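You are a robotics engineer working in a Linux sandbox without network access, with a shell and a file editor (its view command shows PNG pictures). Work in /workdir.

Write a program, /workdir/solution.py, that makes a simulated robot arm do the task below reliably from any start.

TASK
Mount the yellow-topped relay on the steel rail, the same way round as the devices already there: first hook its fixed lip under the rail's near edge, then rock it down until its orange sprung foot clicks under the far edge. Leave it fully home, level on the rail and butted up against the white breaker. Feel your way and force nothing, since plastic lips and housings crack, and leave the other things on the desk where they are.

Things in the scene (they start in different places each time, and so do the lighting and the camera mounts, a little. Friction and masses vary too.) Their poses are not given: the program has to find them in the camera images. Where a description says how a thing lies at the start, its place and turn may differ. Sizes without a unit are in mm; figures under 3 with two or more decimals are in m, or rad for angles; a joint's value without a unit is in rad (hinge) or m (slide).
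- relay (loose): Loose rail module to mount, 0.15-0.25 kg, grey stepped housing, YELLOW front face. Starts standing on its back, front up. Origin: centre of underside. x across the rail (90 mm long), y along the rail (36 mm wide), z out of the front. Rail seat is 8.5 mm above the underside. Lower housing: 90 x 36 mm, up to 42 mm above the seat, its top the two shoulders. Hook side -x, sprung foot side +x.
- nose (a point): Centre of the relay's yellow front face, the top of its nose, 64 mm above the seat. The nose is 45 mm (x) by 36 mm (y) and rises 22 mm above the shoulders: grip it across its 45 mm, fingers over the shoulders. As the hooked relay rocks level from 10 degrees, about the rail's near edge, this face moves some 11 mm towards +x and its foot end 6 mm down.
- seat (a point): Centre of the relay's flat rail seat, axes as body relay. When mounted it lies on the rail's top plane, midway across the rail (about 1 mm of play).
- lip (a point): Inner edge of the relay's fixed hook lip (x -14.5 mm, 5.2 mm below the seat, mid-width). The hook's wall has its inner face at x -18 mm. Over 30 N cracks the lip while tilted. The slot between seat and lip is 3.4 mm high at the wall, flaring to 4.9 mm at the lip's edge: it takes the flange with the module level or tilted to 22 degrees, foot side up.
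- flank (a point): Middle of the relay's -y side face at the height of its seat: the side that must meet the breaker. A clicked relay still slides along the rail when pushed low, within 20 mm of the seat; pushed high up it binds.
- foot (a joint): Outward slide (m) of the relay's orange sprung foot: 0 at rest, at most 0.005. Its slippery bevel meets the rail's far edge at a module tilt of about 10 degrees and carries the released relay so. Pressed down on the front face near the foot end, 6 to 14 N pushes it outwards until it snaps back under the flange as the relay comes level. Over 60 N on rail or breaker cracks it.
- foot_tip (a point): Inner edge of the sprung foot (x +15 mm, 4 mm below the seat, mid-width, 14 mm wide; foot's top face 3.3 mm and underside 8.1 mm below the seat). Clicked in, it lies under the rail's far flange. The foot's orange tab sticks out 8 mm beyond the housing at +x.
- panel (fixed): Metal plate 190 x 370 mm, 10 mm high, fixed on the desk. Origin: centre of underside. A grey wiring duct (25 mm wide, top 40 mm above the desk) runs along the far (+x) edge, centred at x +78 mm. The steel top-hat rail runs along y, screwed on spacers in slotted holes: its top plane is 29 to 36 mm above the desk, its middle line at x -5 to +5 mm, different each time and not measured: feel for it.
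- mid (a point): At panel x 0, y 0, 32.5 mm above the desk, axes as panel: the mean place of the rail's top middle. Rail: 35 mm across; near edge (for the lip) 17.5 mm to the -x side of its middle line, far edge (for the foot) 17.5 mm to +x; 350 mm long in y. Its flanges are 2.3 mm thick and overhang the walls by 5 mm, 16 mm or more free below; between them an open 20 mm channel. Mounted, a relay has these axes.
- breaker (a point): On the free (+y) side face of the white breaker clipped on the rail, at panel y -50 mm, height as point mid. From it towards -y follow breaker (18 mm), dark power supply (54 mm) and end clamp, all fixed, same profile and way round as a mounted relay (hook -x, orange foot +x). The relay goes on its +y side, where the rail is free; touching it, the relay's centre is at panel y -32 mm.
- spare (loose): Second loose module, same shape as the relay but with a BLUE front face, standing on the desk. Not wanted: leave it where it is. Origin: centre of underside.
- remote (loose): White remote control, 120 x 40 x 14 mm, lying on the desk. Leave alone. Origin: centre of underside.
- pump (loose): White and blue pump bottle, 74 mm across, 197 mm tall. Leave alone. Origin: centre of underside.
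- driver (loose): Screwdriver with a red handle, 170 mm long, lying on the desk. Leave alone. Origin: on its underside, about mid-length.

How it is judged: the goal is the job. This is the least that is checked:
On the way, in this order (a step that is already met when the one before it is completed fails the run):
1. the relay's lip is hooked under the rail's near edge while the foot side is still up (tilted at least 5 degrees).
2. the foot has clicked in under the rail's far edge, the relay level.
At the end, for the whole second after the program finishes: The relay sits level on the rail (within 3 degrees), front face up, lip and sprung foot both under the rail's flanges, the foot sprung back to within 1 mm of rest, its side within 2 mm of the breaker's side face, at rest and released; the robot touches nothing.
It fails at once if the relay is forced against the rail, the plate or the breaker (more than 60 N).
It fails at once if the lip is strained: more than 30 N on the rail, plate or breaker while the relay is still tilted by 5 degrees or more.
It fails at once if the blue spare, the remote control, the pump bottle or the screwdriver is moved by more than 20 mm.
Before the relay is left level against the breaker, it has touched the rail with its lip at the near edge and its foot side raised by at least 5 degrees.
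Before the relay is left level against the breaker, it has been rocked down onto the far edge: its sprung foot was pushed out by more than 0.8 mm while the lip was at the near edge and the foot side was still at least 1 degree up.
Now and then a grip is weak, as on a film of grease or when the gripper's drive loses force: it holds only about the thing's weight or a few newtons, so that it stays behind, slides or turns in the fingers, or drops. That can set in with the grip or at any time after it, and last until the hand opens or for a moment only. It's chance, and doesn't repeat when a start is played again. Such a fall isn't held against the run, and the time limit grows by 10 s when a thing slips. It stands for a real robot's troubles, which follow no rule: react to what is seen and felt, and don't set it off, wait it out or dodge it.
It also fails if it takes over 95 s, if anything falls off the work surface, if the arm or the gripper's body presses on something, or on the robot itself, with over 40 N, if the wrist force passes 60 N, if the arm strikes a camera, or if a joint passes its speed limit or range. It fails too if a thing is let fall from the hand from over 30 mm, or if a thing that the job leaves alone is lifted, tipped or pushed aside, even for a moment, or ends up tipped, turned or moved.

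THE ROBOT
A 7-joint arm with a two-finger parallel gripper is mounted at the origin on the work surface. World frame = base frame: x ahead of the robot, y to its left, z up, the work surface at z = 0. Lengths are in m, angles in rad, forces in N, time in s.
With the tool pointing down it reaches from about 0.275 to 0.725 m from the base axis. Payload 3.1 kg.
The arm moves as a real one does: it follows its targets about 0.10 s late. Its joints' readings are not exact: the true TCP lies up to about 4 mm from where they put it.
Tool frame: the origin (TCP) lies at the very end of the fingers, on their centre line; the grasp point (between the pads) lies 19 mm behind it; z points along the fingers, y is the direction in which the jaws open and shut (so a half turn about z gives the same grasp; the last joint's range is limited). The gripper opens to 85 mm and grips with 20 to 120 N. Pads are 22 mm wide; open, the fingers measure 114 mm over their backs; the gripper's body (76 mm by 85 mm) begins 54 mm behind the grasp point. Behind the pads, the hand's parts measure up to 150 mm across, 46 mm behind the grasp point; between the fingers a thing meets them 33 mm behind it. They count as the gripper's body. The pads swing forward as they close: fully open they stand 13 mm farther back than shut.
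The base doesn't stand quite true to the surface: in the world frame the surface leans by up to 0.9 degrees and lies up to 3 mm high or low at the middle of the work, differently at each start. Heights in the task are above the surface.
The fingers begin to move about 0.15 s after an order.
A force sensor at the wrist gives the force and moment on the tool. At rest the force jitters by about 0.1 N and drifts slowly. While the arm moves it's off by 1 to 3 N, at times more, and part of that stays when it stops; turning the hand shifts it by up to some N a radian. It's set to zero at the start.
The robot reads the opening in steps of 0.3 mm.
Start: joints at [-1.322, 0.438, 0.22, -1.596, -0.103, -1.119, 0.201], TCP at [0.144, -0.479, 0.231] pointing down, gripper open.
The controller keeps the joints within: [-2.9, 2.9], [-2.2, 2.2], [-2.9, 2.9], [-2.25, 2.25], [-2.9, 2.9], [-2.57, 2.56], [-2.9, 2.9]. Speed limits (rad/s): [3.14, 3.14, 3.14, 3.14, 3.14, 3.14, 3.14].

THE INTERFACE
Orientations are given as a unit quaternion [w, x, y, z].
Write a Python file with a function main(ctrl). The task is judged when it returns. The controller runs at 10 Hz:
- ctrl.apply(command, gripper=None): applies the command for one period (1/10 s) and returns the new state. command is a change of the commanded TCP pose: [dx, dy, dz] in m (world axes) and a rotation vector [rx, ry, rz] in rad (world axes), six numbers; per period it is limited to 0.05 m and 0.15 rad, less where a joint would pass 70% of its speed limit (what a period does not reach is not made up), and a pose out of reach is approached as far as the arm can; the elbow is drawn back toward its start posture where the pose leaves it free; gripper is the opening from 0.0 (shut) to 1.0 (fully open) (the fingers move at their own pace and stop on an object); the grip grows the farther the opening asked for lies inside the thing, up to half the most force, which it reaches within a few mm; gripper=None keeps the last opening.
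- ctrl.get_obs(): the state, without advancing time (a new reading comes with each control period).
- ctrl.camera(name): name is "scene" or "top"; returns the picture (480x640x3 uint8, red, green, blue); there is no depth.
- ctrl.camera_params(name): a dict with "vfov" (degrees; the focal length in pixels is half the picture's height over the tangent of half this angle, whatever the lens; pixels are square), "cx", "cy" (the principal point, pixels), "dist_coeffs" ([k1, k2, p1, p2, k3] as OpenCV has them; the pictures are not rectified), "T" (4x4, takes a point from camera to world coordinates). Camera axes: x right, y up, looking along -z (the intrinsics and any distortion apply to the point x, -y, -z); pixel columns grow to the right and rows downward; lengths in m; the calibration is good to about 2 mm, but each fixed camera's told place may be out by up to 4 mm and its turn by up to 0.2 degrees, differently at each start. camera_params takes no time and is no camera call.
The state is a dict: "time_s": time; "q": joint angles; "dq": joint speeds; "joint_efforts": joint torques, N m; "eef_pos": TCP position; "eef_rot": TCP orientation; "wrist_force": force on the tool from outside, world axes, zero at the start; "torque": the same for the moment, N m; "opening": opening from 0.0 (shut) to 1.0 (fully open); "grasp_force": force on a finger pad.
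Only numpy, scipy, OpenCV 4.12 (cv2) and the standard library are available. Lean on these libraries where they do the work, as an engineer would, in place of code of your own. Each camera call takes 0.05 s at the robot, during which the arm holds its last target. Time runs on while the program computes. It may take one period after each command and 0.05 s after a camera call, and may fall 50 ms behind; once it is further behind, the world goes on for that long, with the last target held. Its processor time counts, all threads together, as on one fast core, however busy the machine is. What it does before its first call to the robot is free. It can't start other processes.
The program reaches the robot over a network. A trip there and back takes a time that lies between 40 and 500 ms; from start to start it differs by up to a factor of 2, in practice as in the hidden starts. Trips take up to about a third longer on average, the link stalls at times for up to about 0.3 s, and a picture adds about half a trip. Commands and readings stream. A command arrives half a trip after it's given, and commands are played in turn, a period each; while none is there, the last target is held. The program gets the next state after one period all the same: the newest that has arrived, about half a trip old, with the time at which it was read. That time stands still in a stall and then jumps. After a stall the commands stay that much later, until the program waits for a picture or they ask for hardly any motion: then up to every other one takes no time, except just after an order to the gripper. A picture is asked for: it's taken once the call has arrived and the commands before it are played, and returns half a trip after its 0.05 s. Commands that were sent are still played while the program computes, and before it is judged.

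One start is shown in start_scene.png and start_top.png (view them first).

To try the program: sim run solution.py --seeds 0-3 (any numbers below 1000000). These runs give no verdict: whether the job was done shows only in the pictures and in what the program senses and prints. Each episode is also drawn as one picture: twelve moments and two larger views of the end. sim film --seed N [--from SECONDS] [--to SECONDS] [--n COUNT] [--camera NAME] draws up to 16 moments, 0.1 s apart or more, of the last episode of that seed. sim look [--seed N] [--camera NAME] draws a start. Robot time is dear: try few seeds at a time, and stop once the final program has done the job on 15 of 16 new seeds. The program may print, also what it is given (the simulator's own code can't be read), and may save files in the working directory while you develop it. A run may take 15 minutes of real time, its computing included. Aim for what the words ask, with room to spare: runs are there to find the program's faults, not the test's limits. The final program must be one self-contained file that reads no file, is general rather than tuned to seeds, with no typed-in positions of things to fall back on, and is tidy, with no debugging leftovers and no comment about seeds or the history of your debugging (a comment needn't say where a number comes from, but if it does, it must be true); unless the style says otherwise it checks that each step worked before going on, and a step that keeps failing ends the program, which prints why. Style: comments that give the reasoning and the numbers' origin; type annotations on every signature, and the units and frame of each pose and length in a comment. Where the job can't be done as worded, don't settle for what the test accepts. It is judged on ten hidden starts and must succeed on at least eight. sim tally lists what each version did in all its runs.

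View /workdir/start_scene.png

View /workdir/start_top.png

```bash
cd /workdir; ls -la; sim --help; sim run --help; sim film --help; sim look --help; nproc; python3 -c "import cv2, scipy, numpy; print(cv2.__version__, scipy.__version__, numpy.__version__)"; python3 -c "import matplotlib"
```

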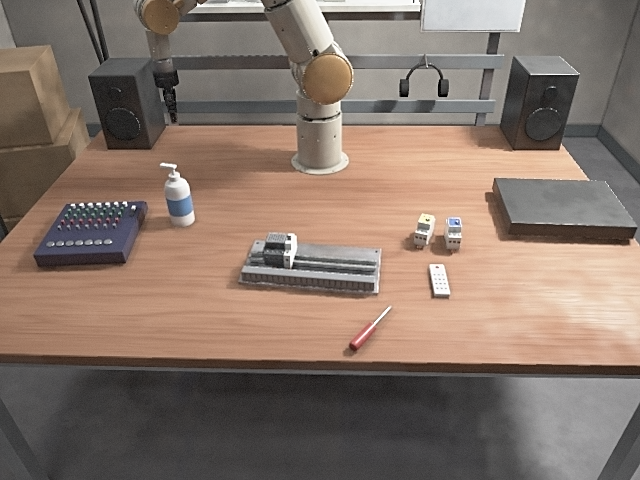

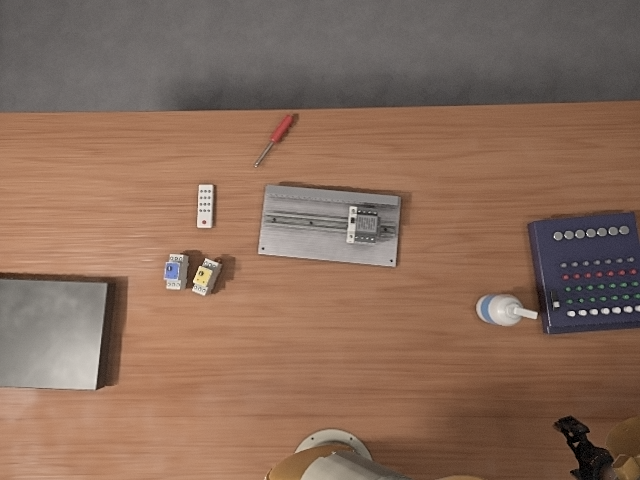

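```text
total 796
drwxr-xr-x  3 agent agent   4096 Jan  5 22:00 .
drwxr-xr-x 23 root  root    4096 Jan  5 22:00 ..
drwxr-xr-x  2 agent agent   4096 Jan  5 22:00 pics
-rw-r--r--  1 agent agent 420254 Jan  1  1970 start_scene.png
-rw-r--r--  1 agent agent 380088 Jan  1  1970 start_top.png
usage: sim [-h] {run,look,film,tally} ...

positional arguments:
  {run,look,film,tally}

options:
  -h, --help            show this help message and exit
usage: sim run [-h] [--seeds SEEDS] [--film] program

positional arguments:
  program

options:
  -h, --help     show this help message and exit
  --seeds SEEDS
  --film
usage: sim film [-h] [--seed SEED] [--from START] [--to STOP] [--n N]
                [--camera CAMERA]

options:
  -h, --help       show this help message and exit
  --seed SEED
  --from START
  --to STOP
  --n N
  --camera CAMERA
usage: sim look [-h] [--seed SEED] [--camera CAMERA]

options:
  -h, --help       show this help message and exit
  --seed SEED
  --camera CAMERA
4
4.12.0 1.16.1 2.3.5
Traceback (most recent call last):
  File "<string>", line 1, in <module>
    import matplotlib
ModuleNotFoundError: No module named 'matplotlib'
```

```bash
cd /workdir; sim look --seed 1; sim look --seed 2 --camera top; sim look --seed 2 --camera foo; ls -la pics; sim tally
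python3 -c "
import cv2
a=cv2.imread('start_top.png')[160:320,150:420]; b=cv2.imread('start_scene.png')[190:320,220:490]
import numpy as np
cv2.imwrite('z.png',cv2.resize(np.vstack([a,b]),None,fx=5,fy=5,interpolation=cv2.INTER_CUBIC))"
```

View /workdir/z.png

```text
picture: /workdir/pics/look_1.png
picture: /workdir/pics/look_2.png
total 788
drwxr-xr-x 2 agent agent   4096 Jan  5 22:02 .
drwxr-xr-x 3 agent agent   4096 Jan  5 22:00 ..
-rw-r--r-- 1 agent agent 419182 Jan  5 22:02 look_1.png
-rw-r--r-- 1 agent agent 374961 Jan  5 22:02 look_2.png
no runs yet
refused: cameras: scene, top
```

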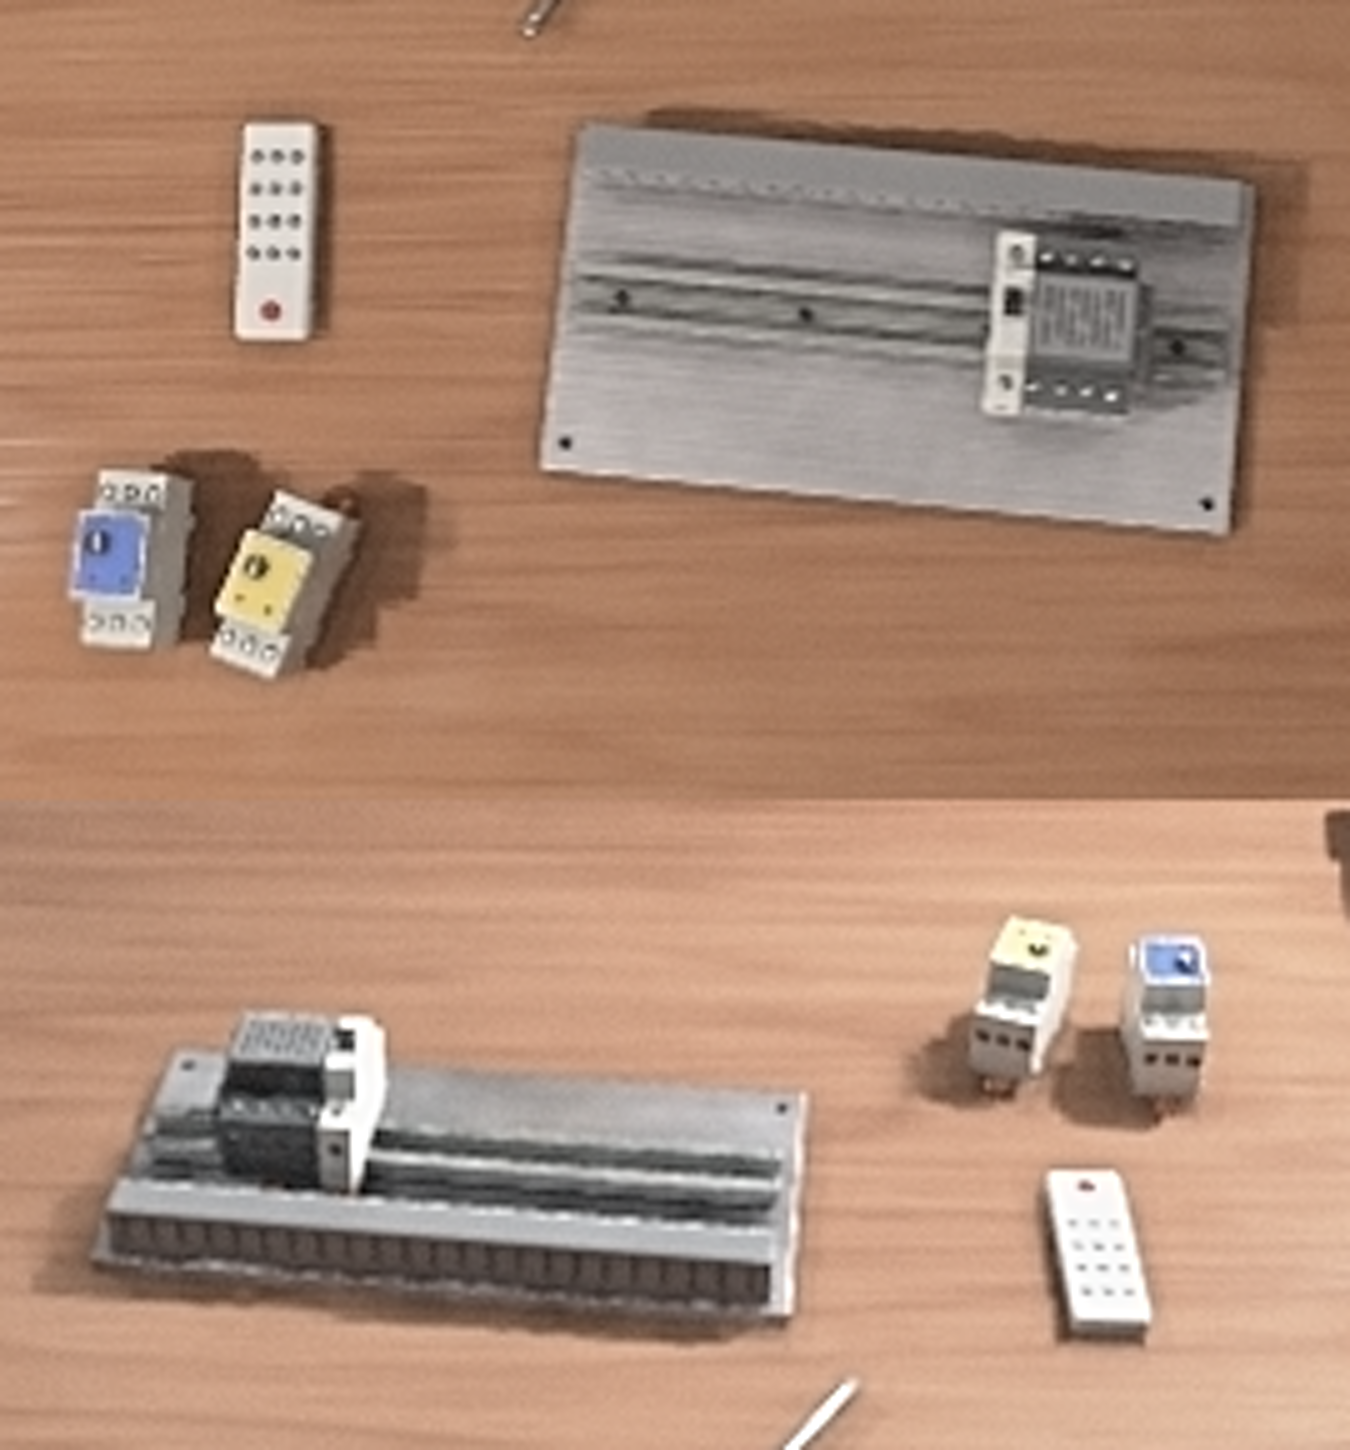

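```bash
cd /workdir; mkdir -p data; cat > cap.py <<'E'
import numpy as np, pickle, os, time
def main(ctrl):
    d={}
    o=ctrl.get_obs(); print(o)
    for n in("top","scene"):
        d[n]=ctrl.camera(n); d[n+"_p"]=ctrl.camera_params(n)
        print(ctrl.get_obs()["time_s"])
    d["top2"]=ctrl.camera("top")
    d["obs"]=o
    print(d["top_p"],d["scene_p"])
    fn="data/cap_%08x.pkl"%(int(abs(np.array(d["top_p"]["T"])).sum()*1e8)&0xffffffff)
    pickle.dump(d,open(fn,"wb")); print("SAVED",fn)
E
time sim run cap.py --seeds 0-11 > cap.log; head -c 4000 cap.log; grep -E "SAVED|seed" cap.log; ls data
```

```text
seed 0: ran (2.46 s)
  peaks (forces smoothed over 0.04 s; joint_speed as a share of its limit): {'wrist_N': 0.28, 'joint_speed': 0.0}
  printed:
    {'time_s': 0.0, 'q': array([-1.32156466,  0.44510605,  0.22059587, -1.5959615 , -0.10169193,
           -1.11937915,  0.20130154]), 'dq': array([-0.00683157, -0.00308323, -0.00647157,  0.00200496, -0.00173455,
            0.00046846,  0.00014909]), 'joint_efforts': array([-6.73076963e-01, -6.19363705e+01, -3.32008843e+00,  3.10204650e+01,
           -1.86969040e+00, -1.30508870e-02,  8.78651184e-03]), 'eef_pos': array([ 0.14485614, -0.47735548,  0.22750143]), 'eef_rot': array([-0.00297352,  0.80280338, -0.59623087, -0.00257761]), 'wrist_force': array([0., 0., 0.]), 'torque': array([-0.00322644, -0.00208698, -0.00485308]), 'grasp_force': 0.0, 'opening': 1.0012177985948476}
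    0.2667
    0.6583
    {'vfov': 55.50329029952293, 'cx': 323.0579945007373, 'cy': 237.58263642341996, 'dist_coeffs': array([0.04131517, 0.        , 0.        , 0.        , 0.        ]), 'T': array([[-0.00589817,  0.98873425, -0.14956535,  0.44340197],
           [-0.99996273, -0.00677464, -0.0053513 , -0.01594343],
           [-0.00630426,  0.14952821,  0.98873736,  1.20279192],
           [ 0.        ,  0.        ,  0.        ,  1.        ]])} {'vfov': 49.24718666515814, 'cx': 317.87717561566683, 'cy': 238.11813882376072, 'dist_coeffs': array([-0.02486436,  0.        ,  0.        ,  0.        ,  0.        ]), 'T': array([[-0.05885305, -0.60174683,  0.79651558,  1.75146388],
           [ 0.99817211, -0.04645393,  0.03865834,  0.06284561],
           [ 0.01373875,  0.7973348 ,  0.60338086,  0.93941472],
           [ 0.        ,  0.        ,  0.        ,  1.        ]])}
    SAVED data/cap_238ace60.pkl
seed 1: ran (2.26 s)
  peaks (forces smoothed over 0.04 s; joint_speed as a share of its limit): {'wrist_N': 0.21, 'joint_speed': 0.0}
  printed:
    {'time_s': 0.0, 'q': array([-1.32174309,  0.43796818,  0.22049895, -1.60165757, -0.10171549,
           -1.11937499,  0.20129886]), 'dq': array([-4.45877177e-03, -7.71388041e-04, -2.70498825e-03,  6.92715646e-04,
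           -4.82322210e-04,  7.19167078e-05,  2.52183985e-04]), 'joint_efforts': array([ 4.75135378e-01, -8.76010248e+01, -2.92909609e+00,  2.09282586e+01,
           -1.80428524e+00, -1.01658655e-01,  8.64892642e-03]), 'eef_pos': array([ 0.14386896, -0.47572304,  0.22939177]), 'eef_rot': array([-0.00201123,  0.80288805, -0.59612187, -0.00233633]), 'wrist_force': array([0., 0., 0.]), 'torque': array([ 0.00478907, -0.01095716,  0.00324179]), 'grasp_force': 0.0, 'opening': 1.0012177985948476}
    0.225
    0.5417
    {'vfov': 55.50329029952293, 'cx': 323.0579945007373, 'cy': 237.58263642341996, 'dist_coeffs': array([0.04131517, 0.        , 0.        , 0.        , 0.        ]), 'T': array([[-0.02003963,  0.9890702 , -0.14607722,  0.44326547],
           [-0.99979804, -0.02004584,  0.00142962,  0.00492301],
           [-0.00151425,  0.14607636,  0.98927216,  1.22483557],
           [ 0.        ,  0.        ,  0.        ,  1.        ]])} {'vfov': 49.24718666515814, 'cx': 317.87717561566683, 'cy': 238.11813882376072, 'dist_coeffs': array([-0.02486436,  0.        ,  0.        ,  0.        ,  0.        ]), 'T': array([[-0.03366812, -0.57893711,  0.81467679,  1.76422584],
           [ 0.99940911, -0.02514647,  0.0234326 ,  0.04942299],
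           [ 0.00692024,  0.81498434,  0.57944166,  0.88556738],
           [ 0.        ,  0.        ,  0.        ,  1.        ]])}
    SAVED data/cap_23ae70f0.pkl
seed 2: ran (2.07 s)
  peaks (forces smoothed over 0.04 s; joint_speed as a share of its limit): {'wrist_N': 0.4, 'joint_speed': 0.0}
  printed:
    {'time_s': 0.0, 'q': array([-1.32150792,  0.44516319,  0.22064364, -1.60168205, -0.10167044,
           -1.11936694,  0.20129977]), 'dq': array([-0.00821731, -0.00301316, -0.00789095,  0.0020203 , -0.00288986,
           -0.00060435,  0.00015278]), 'joint_efforts': array([-9.54216935e-01, -6.18140530e+01, -3.51989276e+00,  2.085seed 0: ran (2.46 s)
    SAVED data/cap_238ace60.pkl
seed 1: ran (2.26 s)
    SAVED data/cap_23ae70f0.pkl
seed 2: ran (2.07 s)
    SAVED data/cap_23e00add.pkl
seed 3: ran (2.27 s)
    SAVED data/cap_23ad1c43.pkl
seed 4: ran (2.1 s)
    SAVED data/cap_23cb0fe6.pkl
seed 5: ran (2.45 s)
    SAVED data/cap_23840229.pkl
seed 6: ran (2.21 s)
    SAVED data/cap_238f79ba.pkl
seed 7: ran (2.34 s)
    SAVED data/cap_24159f04.pkl
seed 8: ran (2.43 s)
    SAVED data/cap_2401ced5.pkl
seed 9: ran (2.24 s)
    SAVED data/cap_23ea2d75.pkl
seed 10: ran (2.52 s)
    SAVED data/cap_2393ee7d.pkl
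seed 11: ran (2.33 s)
    SAVED data/cap_23a3f238.pkl
cap_23840229.pkl
cap_238ace60.pkl
cap_238f79ba.pkl
cap_2393ee7d.pkl
cap_23a3f238.pkl
cap_23ad1c43.pkl
cap_23ae70f0.pkl
cap_23cb0fe6.pkl
cap_23e00add.pkl
cap_23ea2d75.pkl
cap_2401ced5.pkl
cap_24159f04.pkl

real	0m8.457s
user	0m0.021s
sys	0m0.000s
```

```bash
cd /workdir; i=0; for f in $(grep SAVED cap.log | awk '{print $2}'); do mv $f data/s$i.pkl; i=$((i+1)); done
python3 -c "
import cv2,pickle,numpy as np
D=[pickle.load(open(f'data/s{i}.pkl','rb')) for i in range(12)]
for n,s in(('top',np.s_[80:400,60:580]),('scene',np.s_[120:400,60:580])):
  cv2.imwrite(n+'_all.png',np.vstack([np.hstack([D[r*3+c][n][s][...,::-1] for c in range(3)]) for r in range(4)]))
"; tail -5 cap.log; grep -A1 -E "^    0\.[0-9]+$" cap.log | tr '\n' ' '
```

View /workdir/top_all.png

View /workdir/scene_all.png

```text
           [ 0.99742213, -0.0399906 ,  0.05958065,  0.09112009],
           [-0.00383426,  0.79942024,  0.60076   ,  0.92656874],
           [ 0.        ,  0.        ,  0.        ,  1.        ]])}
    SAVED data/cap_23a3f238.pkl
12 run
    0.2667     0.6583     {'vfov': 55.50329029952293, 'cx': 323.0579945007373, 'cy': 237.58263642341996, 'dist_coeffs': array([0.04131517, 0.        , 0.        , 0.        , 0.        ]), 'T': array([[-0.00589817,  0.98873425, -0.14956535,  0.44340197], --     0.225     0.5417     {'vfov': 55.50329029952293, 'cx': 323.0579945007373, 'cy': 237.58263642341996, 'dist_coeffs': array([0.04131517, 0.        , 0.        , 0.        , 0.        ]), 'T': array([[-0.02003963,  0.9890702 , -0.14607722,  0.44326547], --     0.1833     0.4417     {'vfov': 55.50329029952293, 'cx': 323.0579945007373, 'cy': 237.58263642341996, 'dist_coeffs': array([0.04131517, 0.        , 0.        , 0.        , 0.        ]), 'T': array([[ 0.0147299 ,  0.987704  , -0.15564009,  0.43450031], --     0.225     0.55     {'vfov': 55.50329029952293, 'cx': 323.0579945007373, 'cy': 237.58263642341996, 'dist_coeffs': array([0.04131517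, 0.        , 0.        , 0.        , 0.        ]), 'T': array([[ 2.33351495e-02,  9.90082247e-01, -1.38537412e-01, --     0.2     0.4667     {'vfov': 55.50329029952293, 'cx': 323.0579945007373, 'cy': 237.58263642341996, 'dist_coeffs': array([0.04131517, 0.        , 0.        , 0.        , 0.        ]), 'T': array([[ 0.01309635,  0.98833958, -0.15170157,  0.43954448], --     0.275     0.6583     {'vfov': 55.50329029952293, 'cx': 323.0579945007373, 'cy': 237.58263642341996, 'dist_coeffs': array([0.04131517, 0.        , 0.        , 0.        , 0.        ]), 'T': array([[-1.47540955e-02,  9.89360387e-01, -1.44735417e-01, --     0.2167     0.5167     {'vfov': 55.50329029952293, 'cx': 323.0579945007373, 'cy': 237.58263642341996, 'dist_coeffs': array([0.04131517, 0.        , 0.        , 0.        , 0.        ]), 'T': array([[ 1.18883524e-02,  9.92413343e-01, -1.22370029e-01, --     0.25     0.6     {'vfov': 55.50329029952293, 'cx': 323.0579945007373, 'cy': 237.58263642341996, 'dist_coeffs': array([0.04131517, 0.        , 0.        , 0.        , 0.        ]), 'T': array([[ 0.02878749,  0.98548275, -0.16731716,  0.41688006], --     0.275     0.6417     {'vfov': 55.50329029952293, 'cx': 323.0579945007373, 'cy': 237.58263642341996, 'dist_coeffs': array([0.04131517, 0.        , 0.        , 0.        , 0.        ]), 'T': array([[ 0.02365374,  0.99155096, -0.12754292,  0.46537144], --     0.2167     0.525     {'vfov': 55.50329029952293, 'cx': 323.0579945007373, 'cy': 237.58263642341996, 'dist_coeffs': array([0.04131517, 0.        , 0.        , 0.        , 0.        ]), 'T': array([[-0.02608914,  0.98866846, -0.14783111,  0.4484945 ], --     0.2917     0.7     {'vfov': 55.50329029952293, 'cx': 323.0579945007373, 'cy': 237.58263642341996, 'dist_coeffs': array([0.04131517, 0.        , 0.        , 0.        , 0.        ]), 'T': array([[ 0.02480672,  0.99466212, -0.10015931,  0.47626357], --     0.25     0.5917     {'vfov': 55.50329029952293, 'cx': 323.0579945007373, 'cy': 237.58263642341996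, 'dist_coeffs': array([0.04131517, 0.        , 0.        , 0.        , 0.        ]), 'T': array([[-0.00631826,  0.98769479, -0.15626609,  0.42790076],
```

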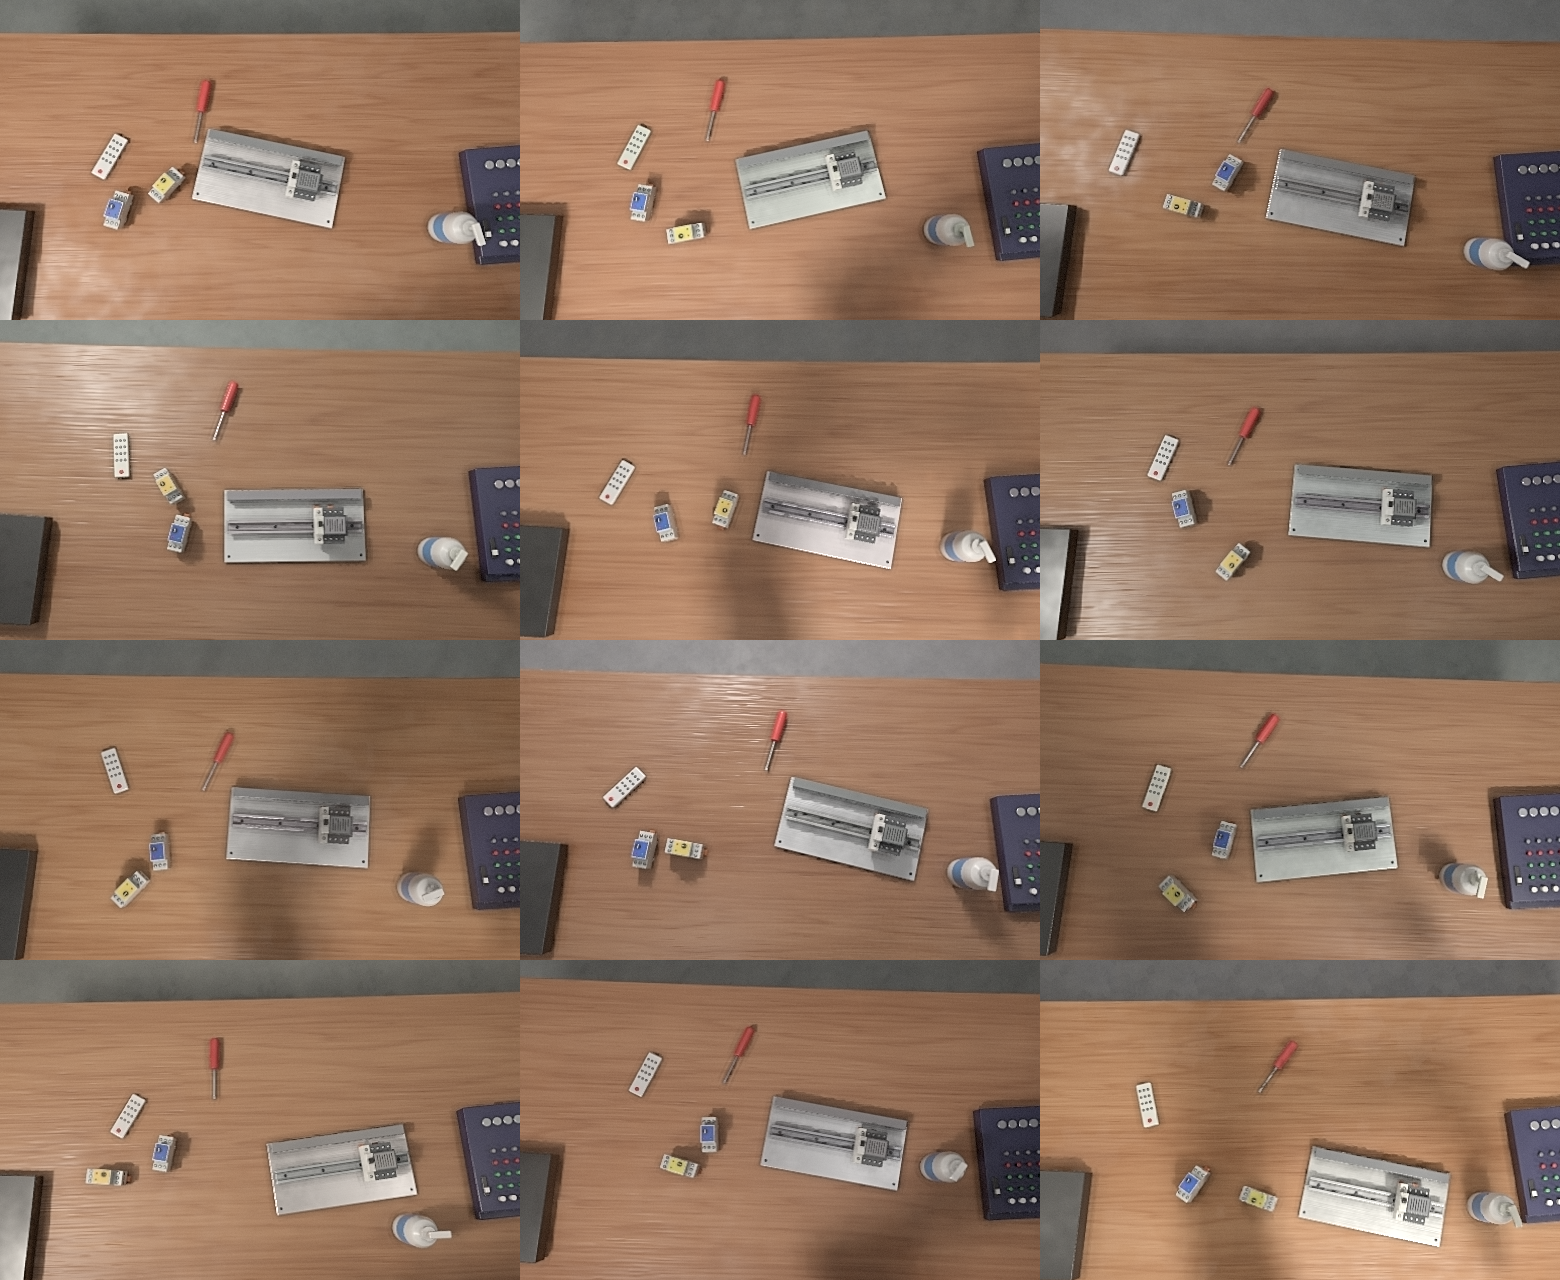

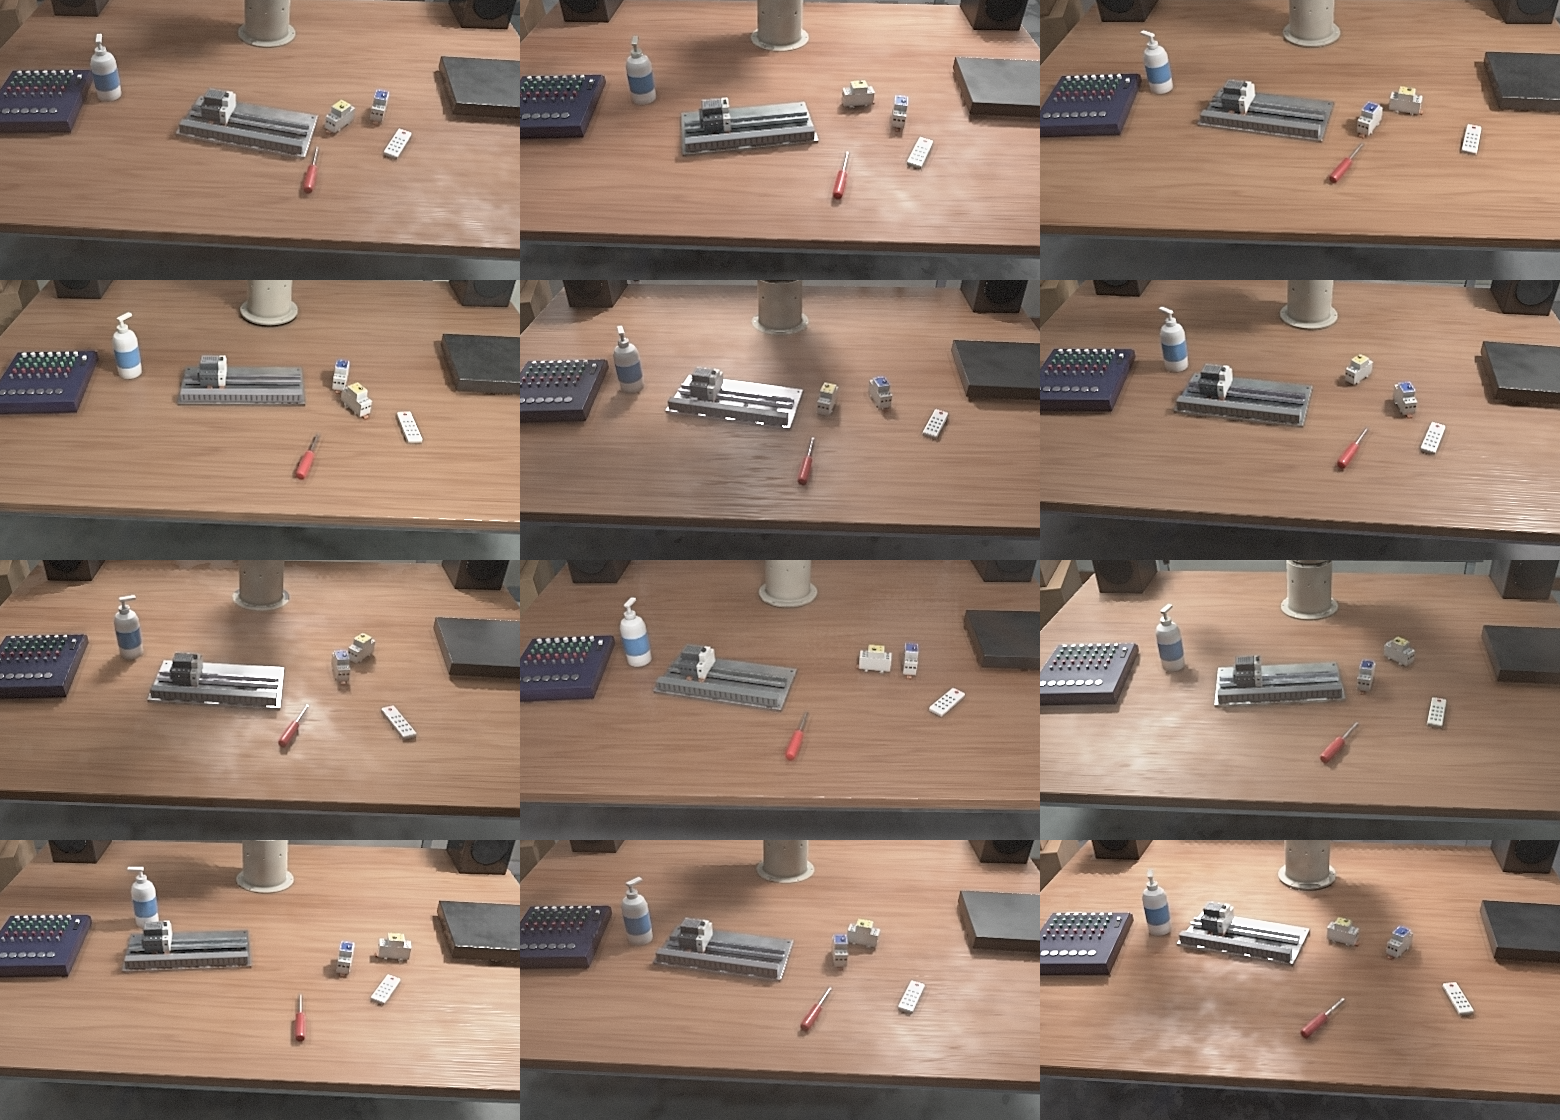

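```bash
cd /workdir; cat > v0.py <<'E'
import cv2,pickle,numpy as np
class Cam:
    def __init__(s,p):
        f=240/np.tan(np.radians(p['vfov'])/2); s.K=np.array([[f,0,p['cx']],[0,f,p['cy']],[0,0,1]]); s.d=np.array(p['dist_coeffs'],float)
        T=np.array(p['T']); s.R=T[:3,:3]@np.diag([1,-1,-1]); s.o=T[:3,3]
    def proj(s,P):
        P=np.asarray(P,float); c=(P.reshape(-1,3)-s.o)@s.R
        return cv2.projectPoints(c,np.zeros(3),np.zeros(3),s.K,s.d)[0].reshape(P.shape[:-1]+(2,))
    def back(s,uv,z):
        n=cv2.undistortPoints(np.asarray(uv,float).reshape(-1,1,2),s.K,s.d).reshape(-1,2)
        r=np.c_[n,np.ones(len(n))]@s.R.T
        return s.o+r*((z-s.o[2])/r[:,2])[:,None]
D=[pickle.load(open(f'data/s{i}.pkl','rb')) for i in range(12)]
if __name__=="__main__":
  T=[]
  for d in D:
    im=d['top'];c=Cam(d['top_p']);h=cv2.cvtColor(im,cv2.COLOR_RGB2HSV)
    m=cv2.inRange(h,(21,70,90),(38,255,255));n,l,st,ce=cv2.connectedComponentsWithStats(m);k=1+np.argmax(st[1:,4])
    p=c.back(ce[k],.0725)[0];print(sorted(st[1:,4])[::-1][:3],p,np.median(h[l==k],0))
    row=[]
    for n in('top','scene'):
        u=Cam(d[n+'_p']).proj(p-[0,0,.025]);row.append(cv2.resize(cv2.getRectSubPix(d[n],(56,56),tuple(np.round(u)+.5)),None,fx=5,fy=5,interpolation=cv2.INTER_CUBIC))
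    T.append(np.hstack(row))
  cv2.imwrite('z.png',np.vstack([np.hstack(T[i*3:i*3+3]) for i in range(4)])[...,::-1])
E
python3 v0.py
```

View /workdir/z.png

```text
[np.int32(180)] [0.55111548 0.23829939 0.0725    ] [ 25.  95. 228.]
[np.int32(177)] [0.4313565  0.25673677 0.0725    ] [ 26.  92. 238.]
[np.int32(163)] [0.49237024 0.29818753 0.0725    ] [ 22.  99. 201.]
[np.int32(139)] [0.57147412 0.26348921 0.0725    ] [ 21.  99. 218.]
[np.int32(169)] [0.54032723 0.16138808 0.0725    ] [ 22. 102. 207.]
[np.int32(175)] [0.39966544 0.17366361 0.0725    ] [ 23.  97. 206.]
[np.int32(193)] [0.3886788  0.32467443 0.0725    ] [ 23.  99. 212.]
[np.int32(174)] [0.4764619  0.26427948 0.0725    ] [ 23.  98. 213.]
[np.int32(205)] [0.36774603 0.29681693 0.0725    ] [ 25. 101. 150.]
[np.int32(76)] [0.48008025 0.40910428 0.0725    ] [ 21.   99.  227.5]
[np.int32(177)] [0.46445925 0.25328355 0.0725    ] [ 26.  94. 201.]
[np.int32(191)] [0.40817751 0.1299737  0.0725    ] [ 26.  96. 183.]
```

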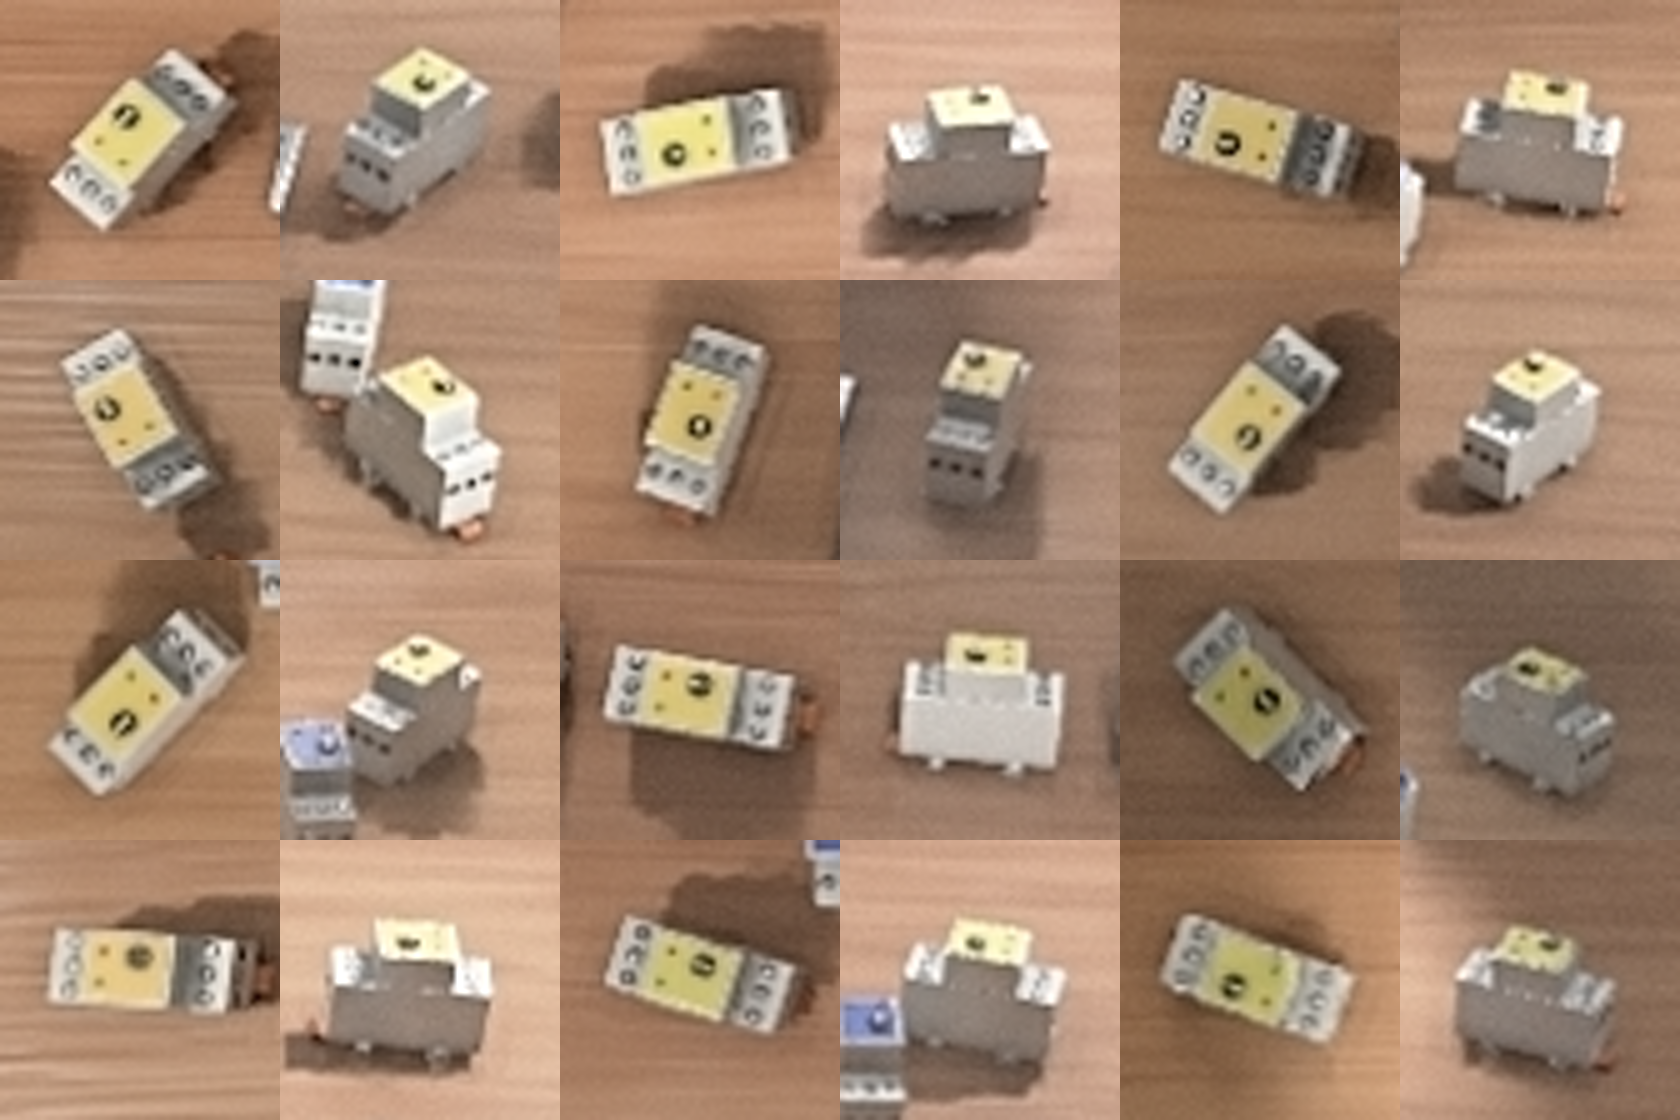

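```bash
cd /workdir; cat > vis.py <<'E'
from __future__ import annotations
from dataclasses import dataclass
from typing import Any, Callable
import cv2
import numpy as np
from scipy.ndimage import map_coordinates
from scipy.optimize import minimize
from scipy.spatial.transform import Rotation
cv2.setNumThreads(1)
MM=1e-3
class StepFailed(Exception): pass

class View:
    def __init__(self, rgb, params):
        focal = rgb.shape[0] / 2 / np.tan(np.radians(params["vfov"]) / 2)
        self.matrix = np.array([[focal, 0, params["cx"]], [0, focal, params["cy"]], [0, 0, 1]])
        self.distortion = np.asarray(params["dist_coeffs"], float)
        pose = np.asarray(params["T"], float)
        self.axes = pose[:3, :3] @ np.diag([1.0, -1.0, -1.0])
        self.centre = pose[:3, 3]
        red, green, blue = cv2.split(rgb.astype(np.float32))
        self.light = red + green + blue + 1
        self.warmth = (red - blue) / self.light
        self.yellow = np.minimum((2 * green - red - blue) / self.light, self.warmth)
        self.rgb=rgb
    def project(self, points):
        c = (np.asarray(points) - self.centre) @ self.axes
        return cv2.projectPoints(c.reshape(-1,3), np.zeros(3), np.zeros(3), self.matrix, self.distortion)[0].reshape(-1,2)
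    def rays(self, pixels):
        n = cv2.undistortPoints(np.asarray(pixels, float).reshape(-1, 1, 2), self.matrix, self.distortion).reshape(-1, 2)
        return np.c_[n, np.ones(len(n))] @ self.axes.T
    def on_plane(self, pixels, height):
        r = self.rays(pixels)
        return self.centre + r * ((height - self.centre[2]) / r[:, 2:])
    def sample(self, channel, points):
        return map_coordinates(channel, self.project(points).T[::-1], order=1, mode="nearest")
    def plan(self, channel, corner, cell, size):
        # columns along world x, rows along world y
        H = self.axes.T @ np.c_[[cell, 0, 0], [0, cell, 0], corner - self.centre]
        mx, my = cv2.initUndistortRectifyMap(self.matrix, self.distortion, np.linalg.inv(H), np.eye(3), size, cv2.CV_32FC1)
        return cv2.remap(channel, mx, my, cv2.INTER_LINEAR, borderMode=cv2.BORDER_REPLICATE)

def turn(yaw): return Rotation.from_euler("z", yaw)

def find_panel(top):
    cell=4*MM; corner=np.array([0.1,-0.7,0.01])
    plan=top.plan(top.warmth,corner,cell,(220,350))
    g=(np.indices((121,121))[::-1]-60)*cell
    best=(-1,)
    for yaw in np.radians(np.arange(-60,61,4)):
        x=g[0]*np.cos(yaw)+g[1]*np.sin(yaw); y=g[1]*np.cos(yaw)-g[0]*np.sin(yaw)
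        out=np.maximum(abs(x)-.095,abs(y)-.185)
        ring=(out>0)&(out<.016); ins=(out<=0)&(out>-.03)
        k=(ring/ring.sum()-ins/ins.sum()).astype(np.float32)
        _,s,_,at=cv2.minMaxLoc(cv2.matchTemplate(plan,k,cv2.TM_CCORR))
        if s>best[0]: best=(s,*(corner[:2]+(np.array(at)+60)*cell),yaw)
    pose=np.array(best[1:])
    near=np.linspace(-.175,.175,70); side=np.linspace(-.088,.05,28)
    pts=np.array([(-.095,y,.01) for y in near]+[(x,s*.185,.01) for s in(-1,1) for x in side])
    nrm=np.array([(-1.,0,0)]*len(near)+[(0,s,0) for s in(-1,1) for x in side])
    from scipy.optimize import least_squares
    offs=np.linspace(-.009,.009,19)
    for _ in range(3):
        R=turn(pose[2])
        P=R.apply((pts[:,None]+nrm[:,None]*offs[None,:,None]).reshape(-1,3))+[pose[0],pose[1],0]
        pr=top.sample(top.warmth,P).reshape(len(pts),-1)
        rise=np.maximum(np.diff(pr,axis=1),0)**2+1e-12
        e=rise@((offs[1:]+offs[:-1])/2)/rise.sum(1)
        J=np.c_[nrm[:,:2],pts[:,0]*nrm[:,1]-pts[:,1]*nrm[:,0]]
        r=least_squares(lambda d:J@d-e,np.zeros(3),loss="soft_l1",f_scale=.5*MM)
        pose+=R.apply(r.x)
    return pose,best[0],np.median(abs(r.fun)),r.fun[70:].mean()

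def find_relay(top,h=.0725):
    mask=cv2.morphologyEx((cv2.GaussianBlur(top.yellow,(0,0),.8)>0.025).astype(np.uint8),cv2.MORPH_CLOSE,np.ones((3,3)))
    n,l,st,ce=cv2.connectedComponentsWithStats(mask)
    strong=(top.yellow>0.03)&(top.warmth>0.1)
    cnt=np.bincount(l[strong],minlength=n);cnt[0]=0;k=cnt.argmax()
    p=top.on_plane(ce[k],h)[0]
    cell=.5*MM;corner=p-[.04,.04,0]
    Y=top.plan(top.yellow,corner,cell,(161,161));L=top.plan(top.light,corner,cell,(161,161))
    lvl=np.median(top.yellow[l==k])
    c=max(cv2.findContours((Y>lvl*.45).astype(np.uint8),cv2.RETR_EXTERNAL,cv2.CHAIN_APPROX_NONE)[0],key=cv2.contourArea)
    face=cv2.fillConvexPoly(np.zeros(Y.shape,np.uint8),cv2.convexHull(c),1)
    (u,v),(a,b),ang=cv2.minAreaRect(c)
    yaw=np.radians(ang+(90 if b>a else 0))
    inner=cv2.erode(face,np.ones((13,13)))
    _,_,at,_=cv2.minMaxLoc(cv2.GaussianBlur(np.where(inner>0,np.minimum(L,np.median(L[inner>0])),np.median(L[inner>0])),(0,0),7),inner)
    dial=turn(-yaw).apply([at[0]-u,at[1]-v,0])*cell
    if dial[0]<0: yaw+=np.pi; dial=-dial
    return corner+[u*cell,v*cell,0],yaw,(max(a,b)/2,min(a,b)/2),dial*1e3,lvl,np.sort(cnt)[-2:]
E
cat > t1.py <<'E'
from vis import *
import pickle,time
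np.set_printoptions(precision=4,suppress=True,linewidth=200)
T=[];U=[]
for i in range(12):
    d=pickle.load(open(f'data/s{i}.pkl','rb'));t=time.time();v=View(d['top'],d['top_p']);r=find_panel(v);q=find_relay(v);t=time.time()-t
    v2=View(d['top2'],d['top_p'])
    print(i,r[0],np.array(r[1:]),(find_panel(v2)[0]-r[0])*[1e3,1e3,57],round(t,2));print('    ',q[0],round(np.degrees(q[1]),1),round(np.degrees(find_relay(v2)[1]),1),np.array(q[2]),*q[3:])
    def crop(c,yaw,hx,hy,res):
        g=np.mgrid[hx:-hx:-res,hy:-hy:-res];P=turn(yaw).apply(np.c_[g[0].ravel(),g[1].ravel(),0*g[0].ravel()])+c
        uv=v.project(P).reshape(g[0].shape+(2,)).astype(np.float32);return cv2.remap(v.rgb,uv,None,cv2.INTER_CUBIC)
    a=crop(q[0],q[1],.06,.04,.0004);cv2.rectangle(a,(100-45,150-56),(145,206),(255,0,0),1)
    b=crop(np.r_[r[0][:2],.0965]+turn(r[0][2]).apply([0,-.06,0]),r[0][2],.06,.06,.0004);cv2.rectangle(b,(125,94),(170,206),(255,0,0),1)
    T.append(np.hstack([a[:300,:200],b[:300,:300]]))
cv2.imwrite('z.png',np.vstack([np.hstack(T[i*3:i*3+3]) for i in range(4)])[...,::-1])
E
python3 t1.py
```

View /workdir/z.png

```text
0 [ 0.5706 -0.0231 -0.2139] [ 0.1614  0.0003 -0.0015] [ 0.0136  0.0021 -0.0105] 0.04
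     [0.5518 0.237  0.0725] 317.4 315.9 [48.8953 36.6788] [ 4.9013  6.2849 -0.    ] 0.0713073 [  4 204]
1 [ 0.5647 -0.0665  0.1986] [ 0.1457  0.0001 -0.0001] [-0.0254  0.0203  0.0057] 0.03
     [0.431  0.2577 0.0725] 99.1 98.7 [53.1441 38.1942] [6.1518 7.4058 0.    ] 0.07680187 [  4 199]
2 [ 0.5232 -0.1107 -0.1818] [ 0.1561  0.0003 -0.0009] [0.0245 0.031  0.0042] 0.03
     [0.4913 0.2973 0.0725] 76.6 75.1 [49.9605 35.1368] [7.0528 5.8253 0.    ] 0.06007752 [  3 198]
3 [ 0.4778 -0.065   0.0368] [ 0.1317  0.0002 -0.0002] [-0.0221  0.0069 -0.0105] 0.03
     [0.5702 0.2634 0.0725] 32.0 34.4 [49.2899 36.5169] [6.837  6.1215 0.    ] 0.053880088 [ 68 173]
4 [ 0.517  -0.1087 -0.1898] [ 0.1313  0.0004 -0.0007] [-0.011  -0.0035  0.0039] 0.03
     [0.5403 0.1615 0.0725] 161.1 160.6 [49.0138 36.4273] [7.2394 5.6645 0.    ] 0.06421204 [  0 188]
5 [ 0.5385 -0.1575 -0.0989] [0.1415 0.0002 0.0001] [-0.0217  0.0055  0.0085] 0.03
     [0.3988 0.1718 0.0725] 142.0 144.5 [49.8696 38.7418] [6.9249 5.5553 0.    ] 0.05772812 [ 66 193]
6 [ 0.5495 -0.1048 -0.0514] [ 0.1348  0.0005 -0.001 ] [ 0.0172 -0.0055  0.0012] 0.03
     [0.3888 0.325  0.0725] 136.8 138.7 [50.7875 38.2093] [6.013  6.9682 0.    ] 0.06507623 [  0 222]
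7 [ 0.5445 -0.1635 -0.2136] [ 0.1392  0.0003 -0.0002] [-0.0048  0.0025 -0.0092] 0.03
     [0.4758 0.264  0.0725] 259.7 260.2 [50.8035 35.1063] [ 5.9927  6.5964 -0.    ] 0.06654344 [  3 194]
8 [ 0.513  -0.0719  0.1223] [ 0.1357  0.0005 -0.0011] [ 0.0001 -0.0048 -0.0033] 0.03
     [0.3677 0.295  0.0725] 229.4 228.5 [49.7313 38.8306] [ 5.6131  5.9114 -0.    ] 0.08040201 [  2 240]
9 [ 0.4889 -0.2048  0.1192] [ 0.132   0.0004 -0.0015] [ 0.0014 -0.0936  0.0048] 0.03
     [0.4833 0.4057 0.0725] 265.7 266.8 [49.9223 32.4838] [ 5.0919  6.058  -0.    ] 0.051738545 [  2 177]
10 [ 0.5357 -0.1517 -0.1581] [ 0.1416  0.0002 -0.0001] [-0.0081 -0.      0.0141] 0.03
     [0.4658 0.2521 0.0725] 254.5 254.1 [49.4338 37.4166] [ 5.0451  5.8882 -0.    ] 0.07933194 [  0 203]
11 [ 0.4134 -0.172  -0.2063] [ 0.1467  0.0003 -0.0003] [-0.0006 -0.0115 -0.0037] 0.03
     [0.4076 0.1307 0.0725] 69.4 69.0 [48.5721 38.5065] [6.7884 5.5009 0.    ] 0.08392287 [  8 221]
```

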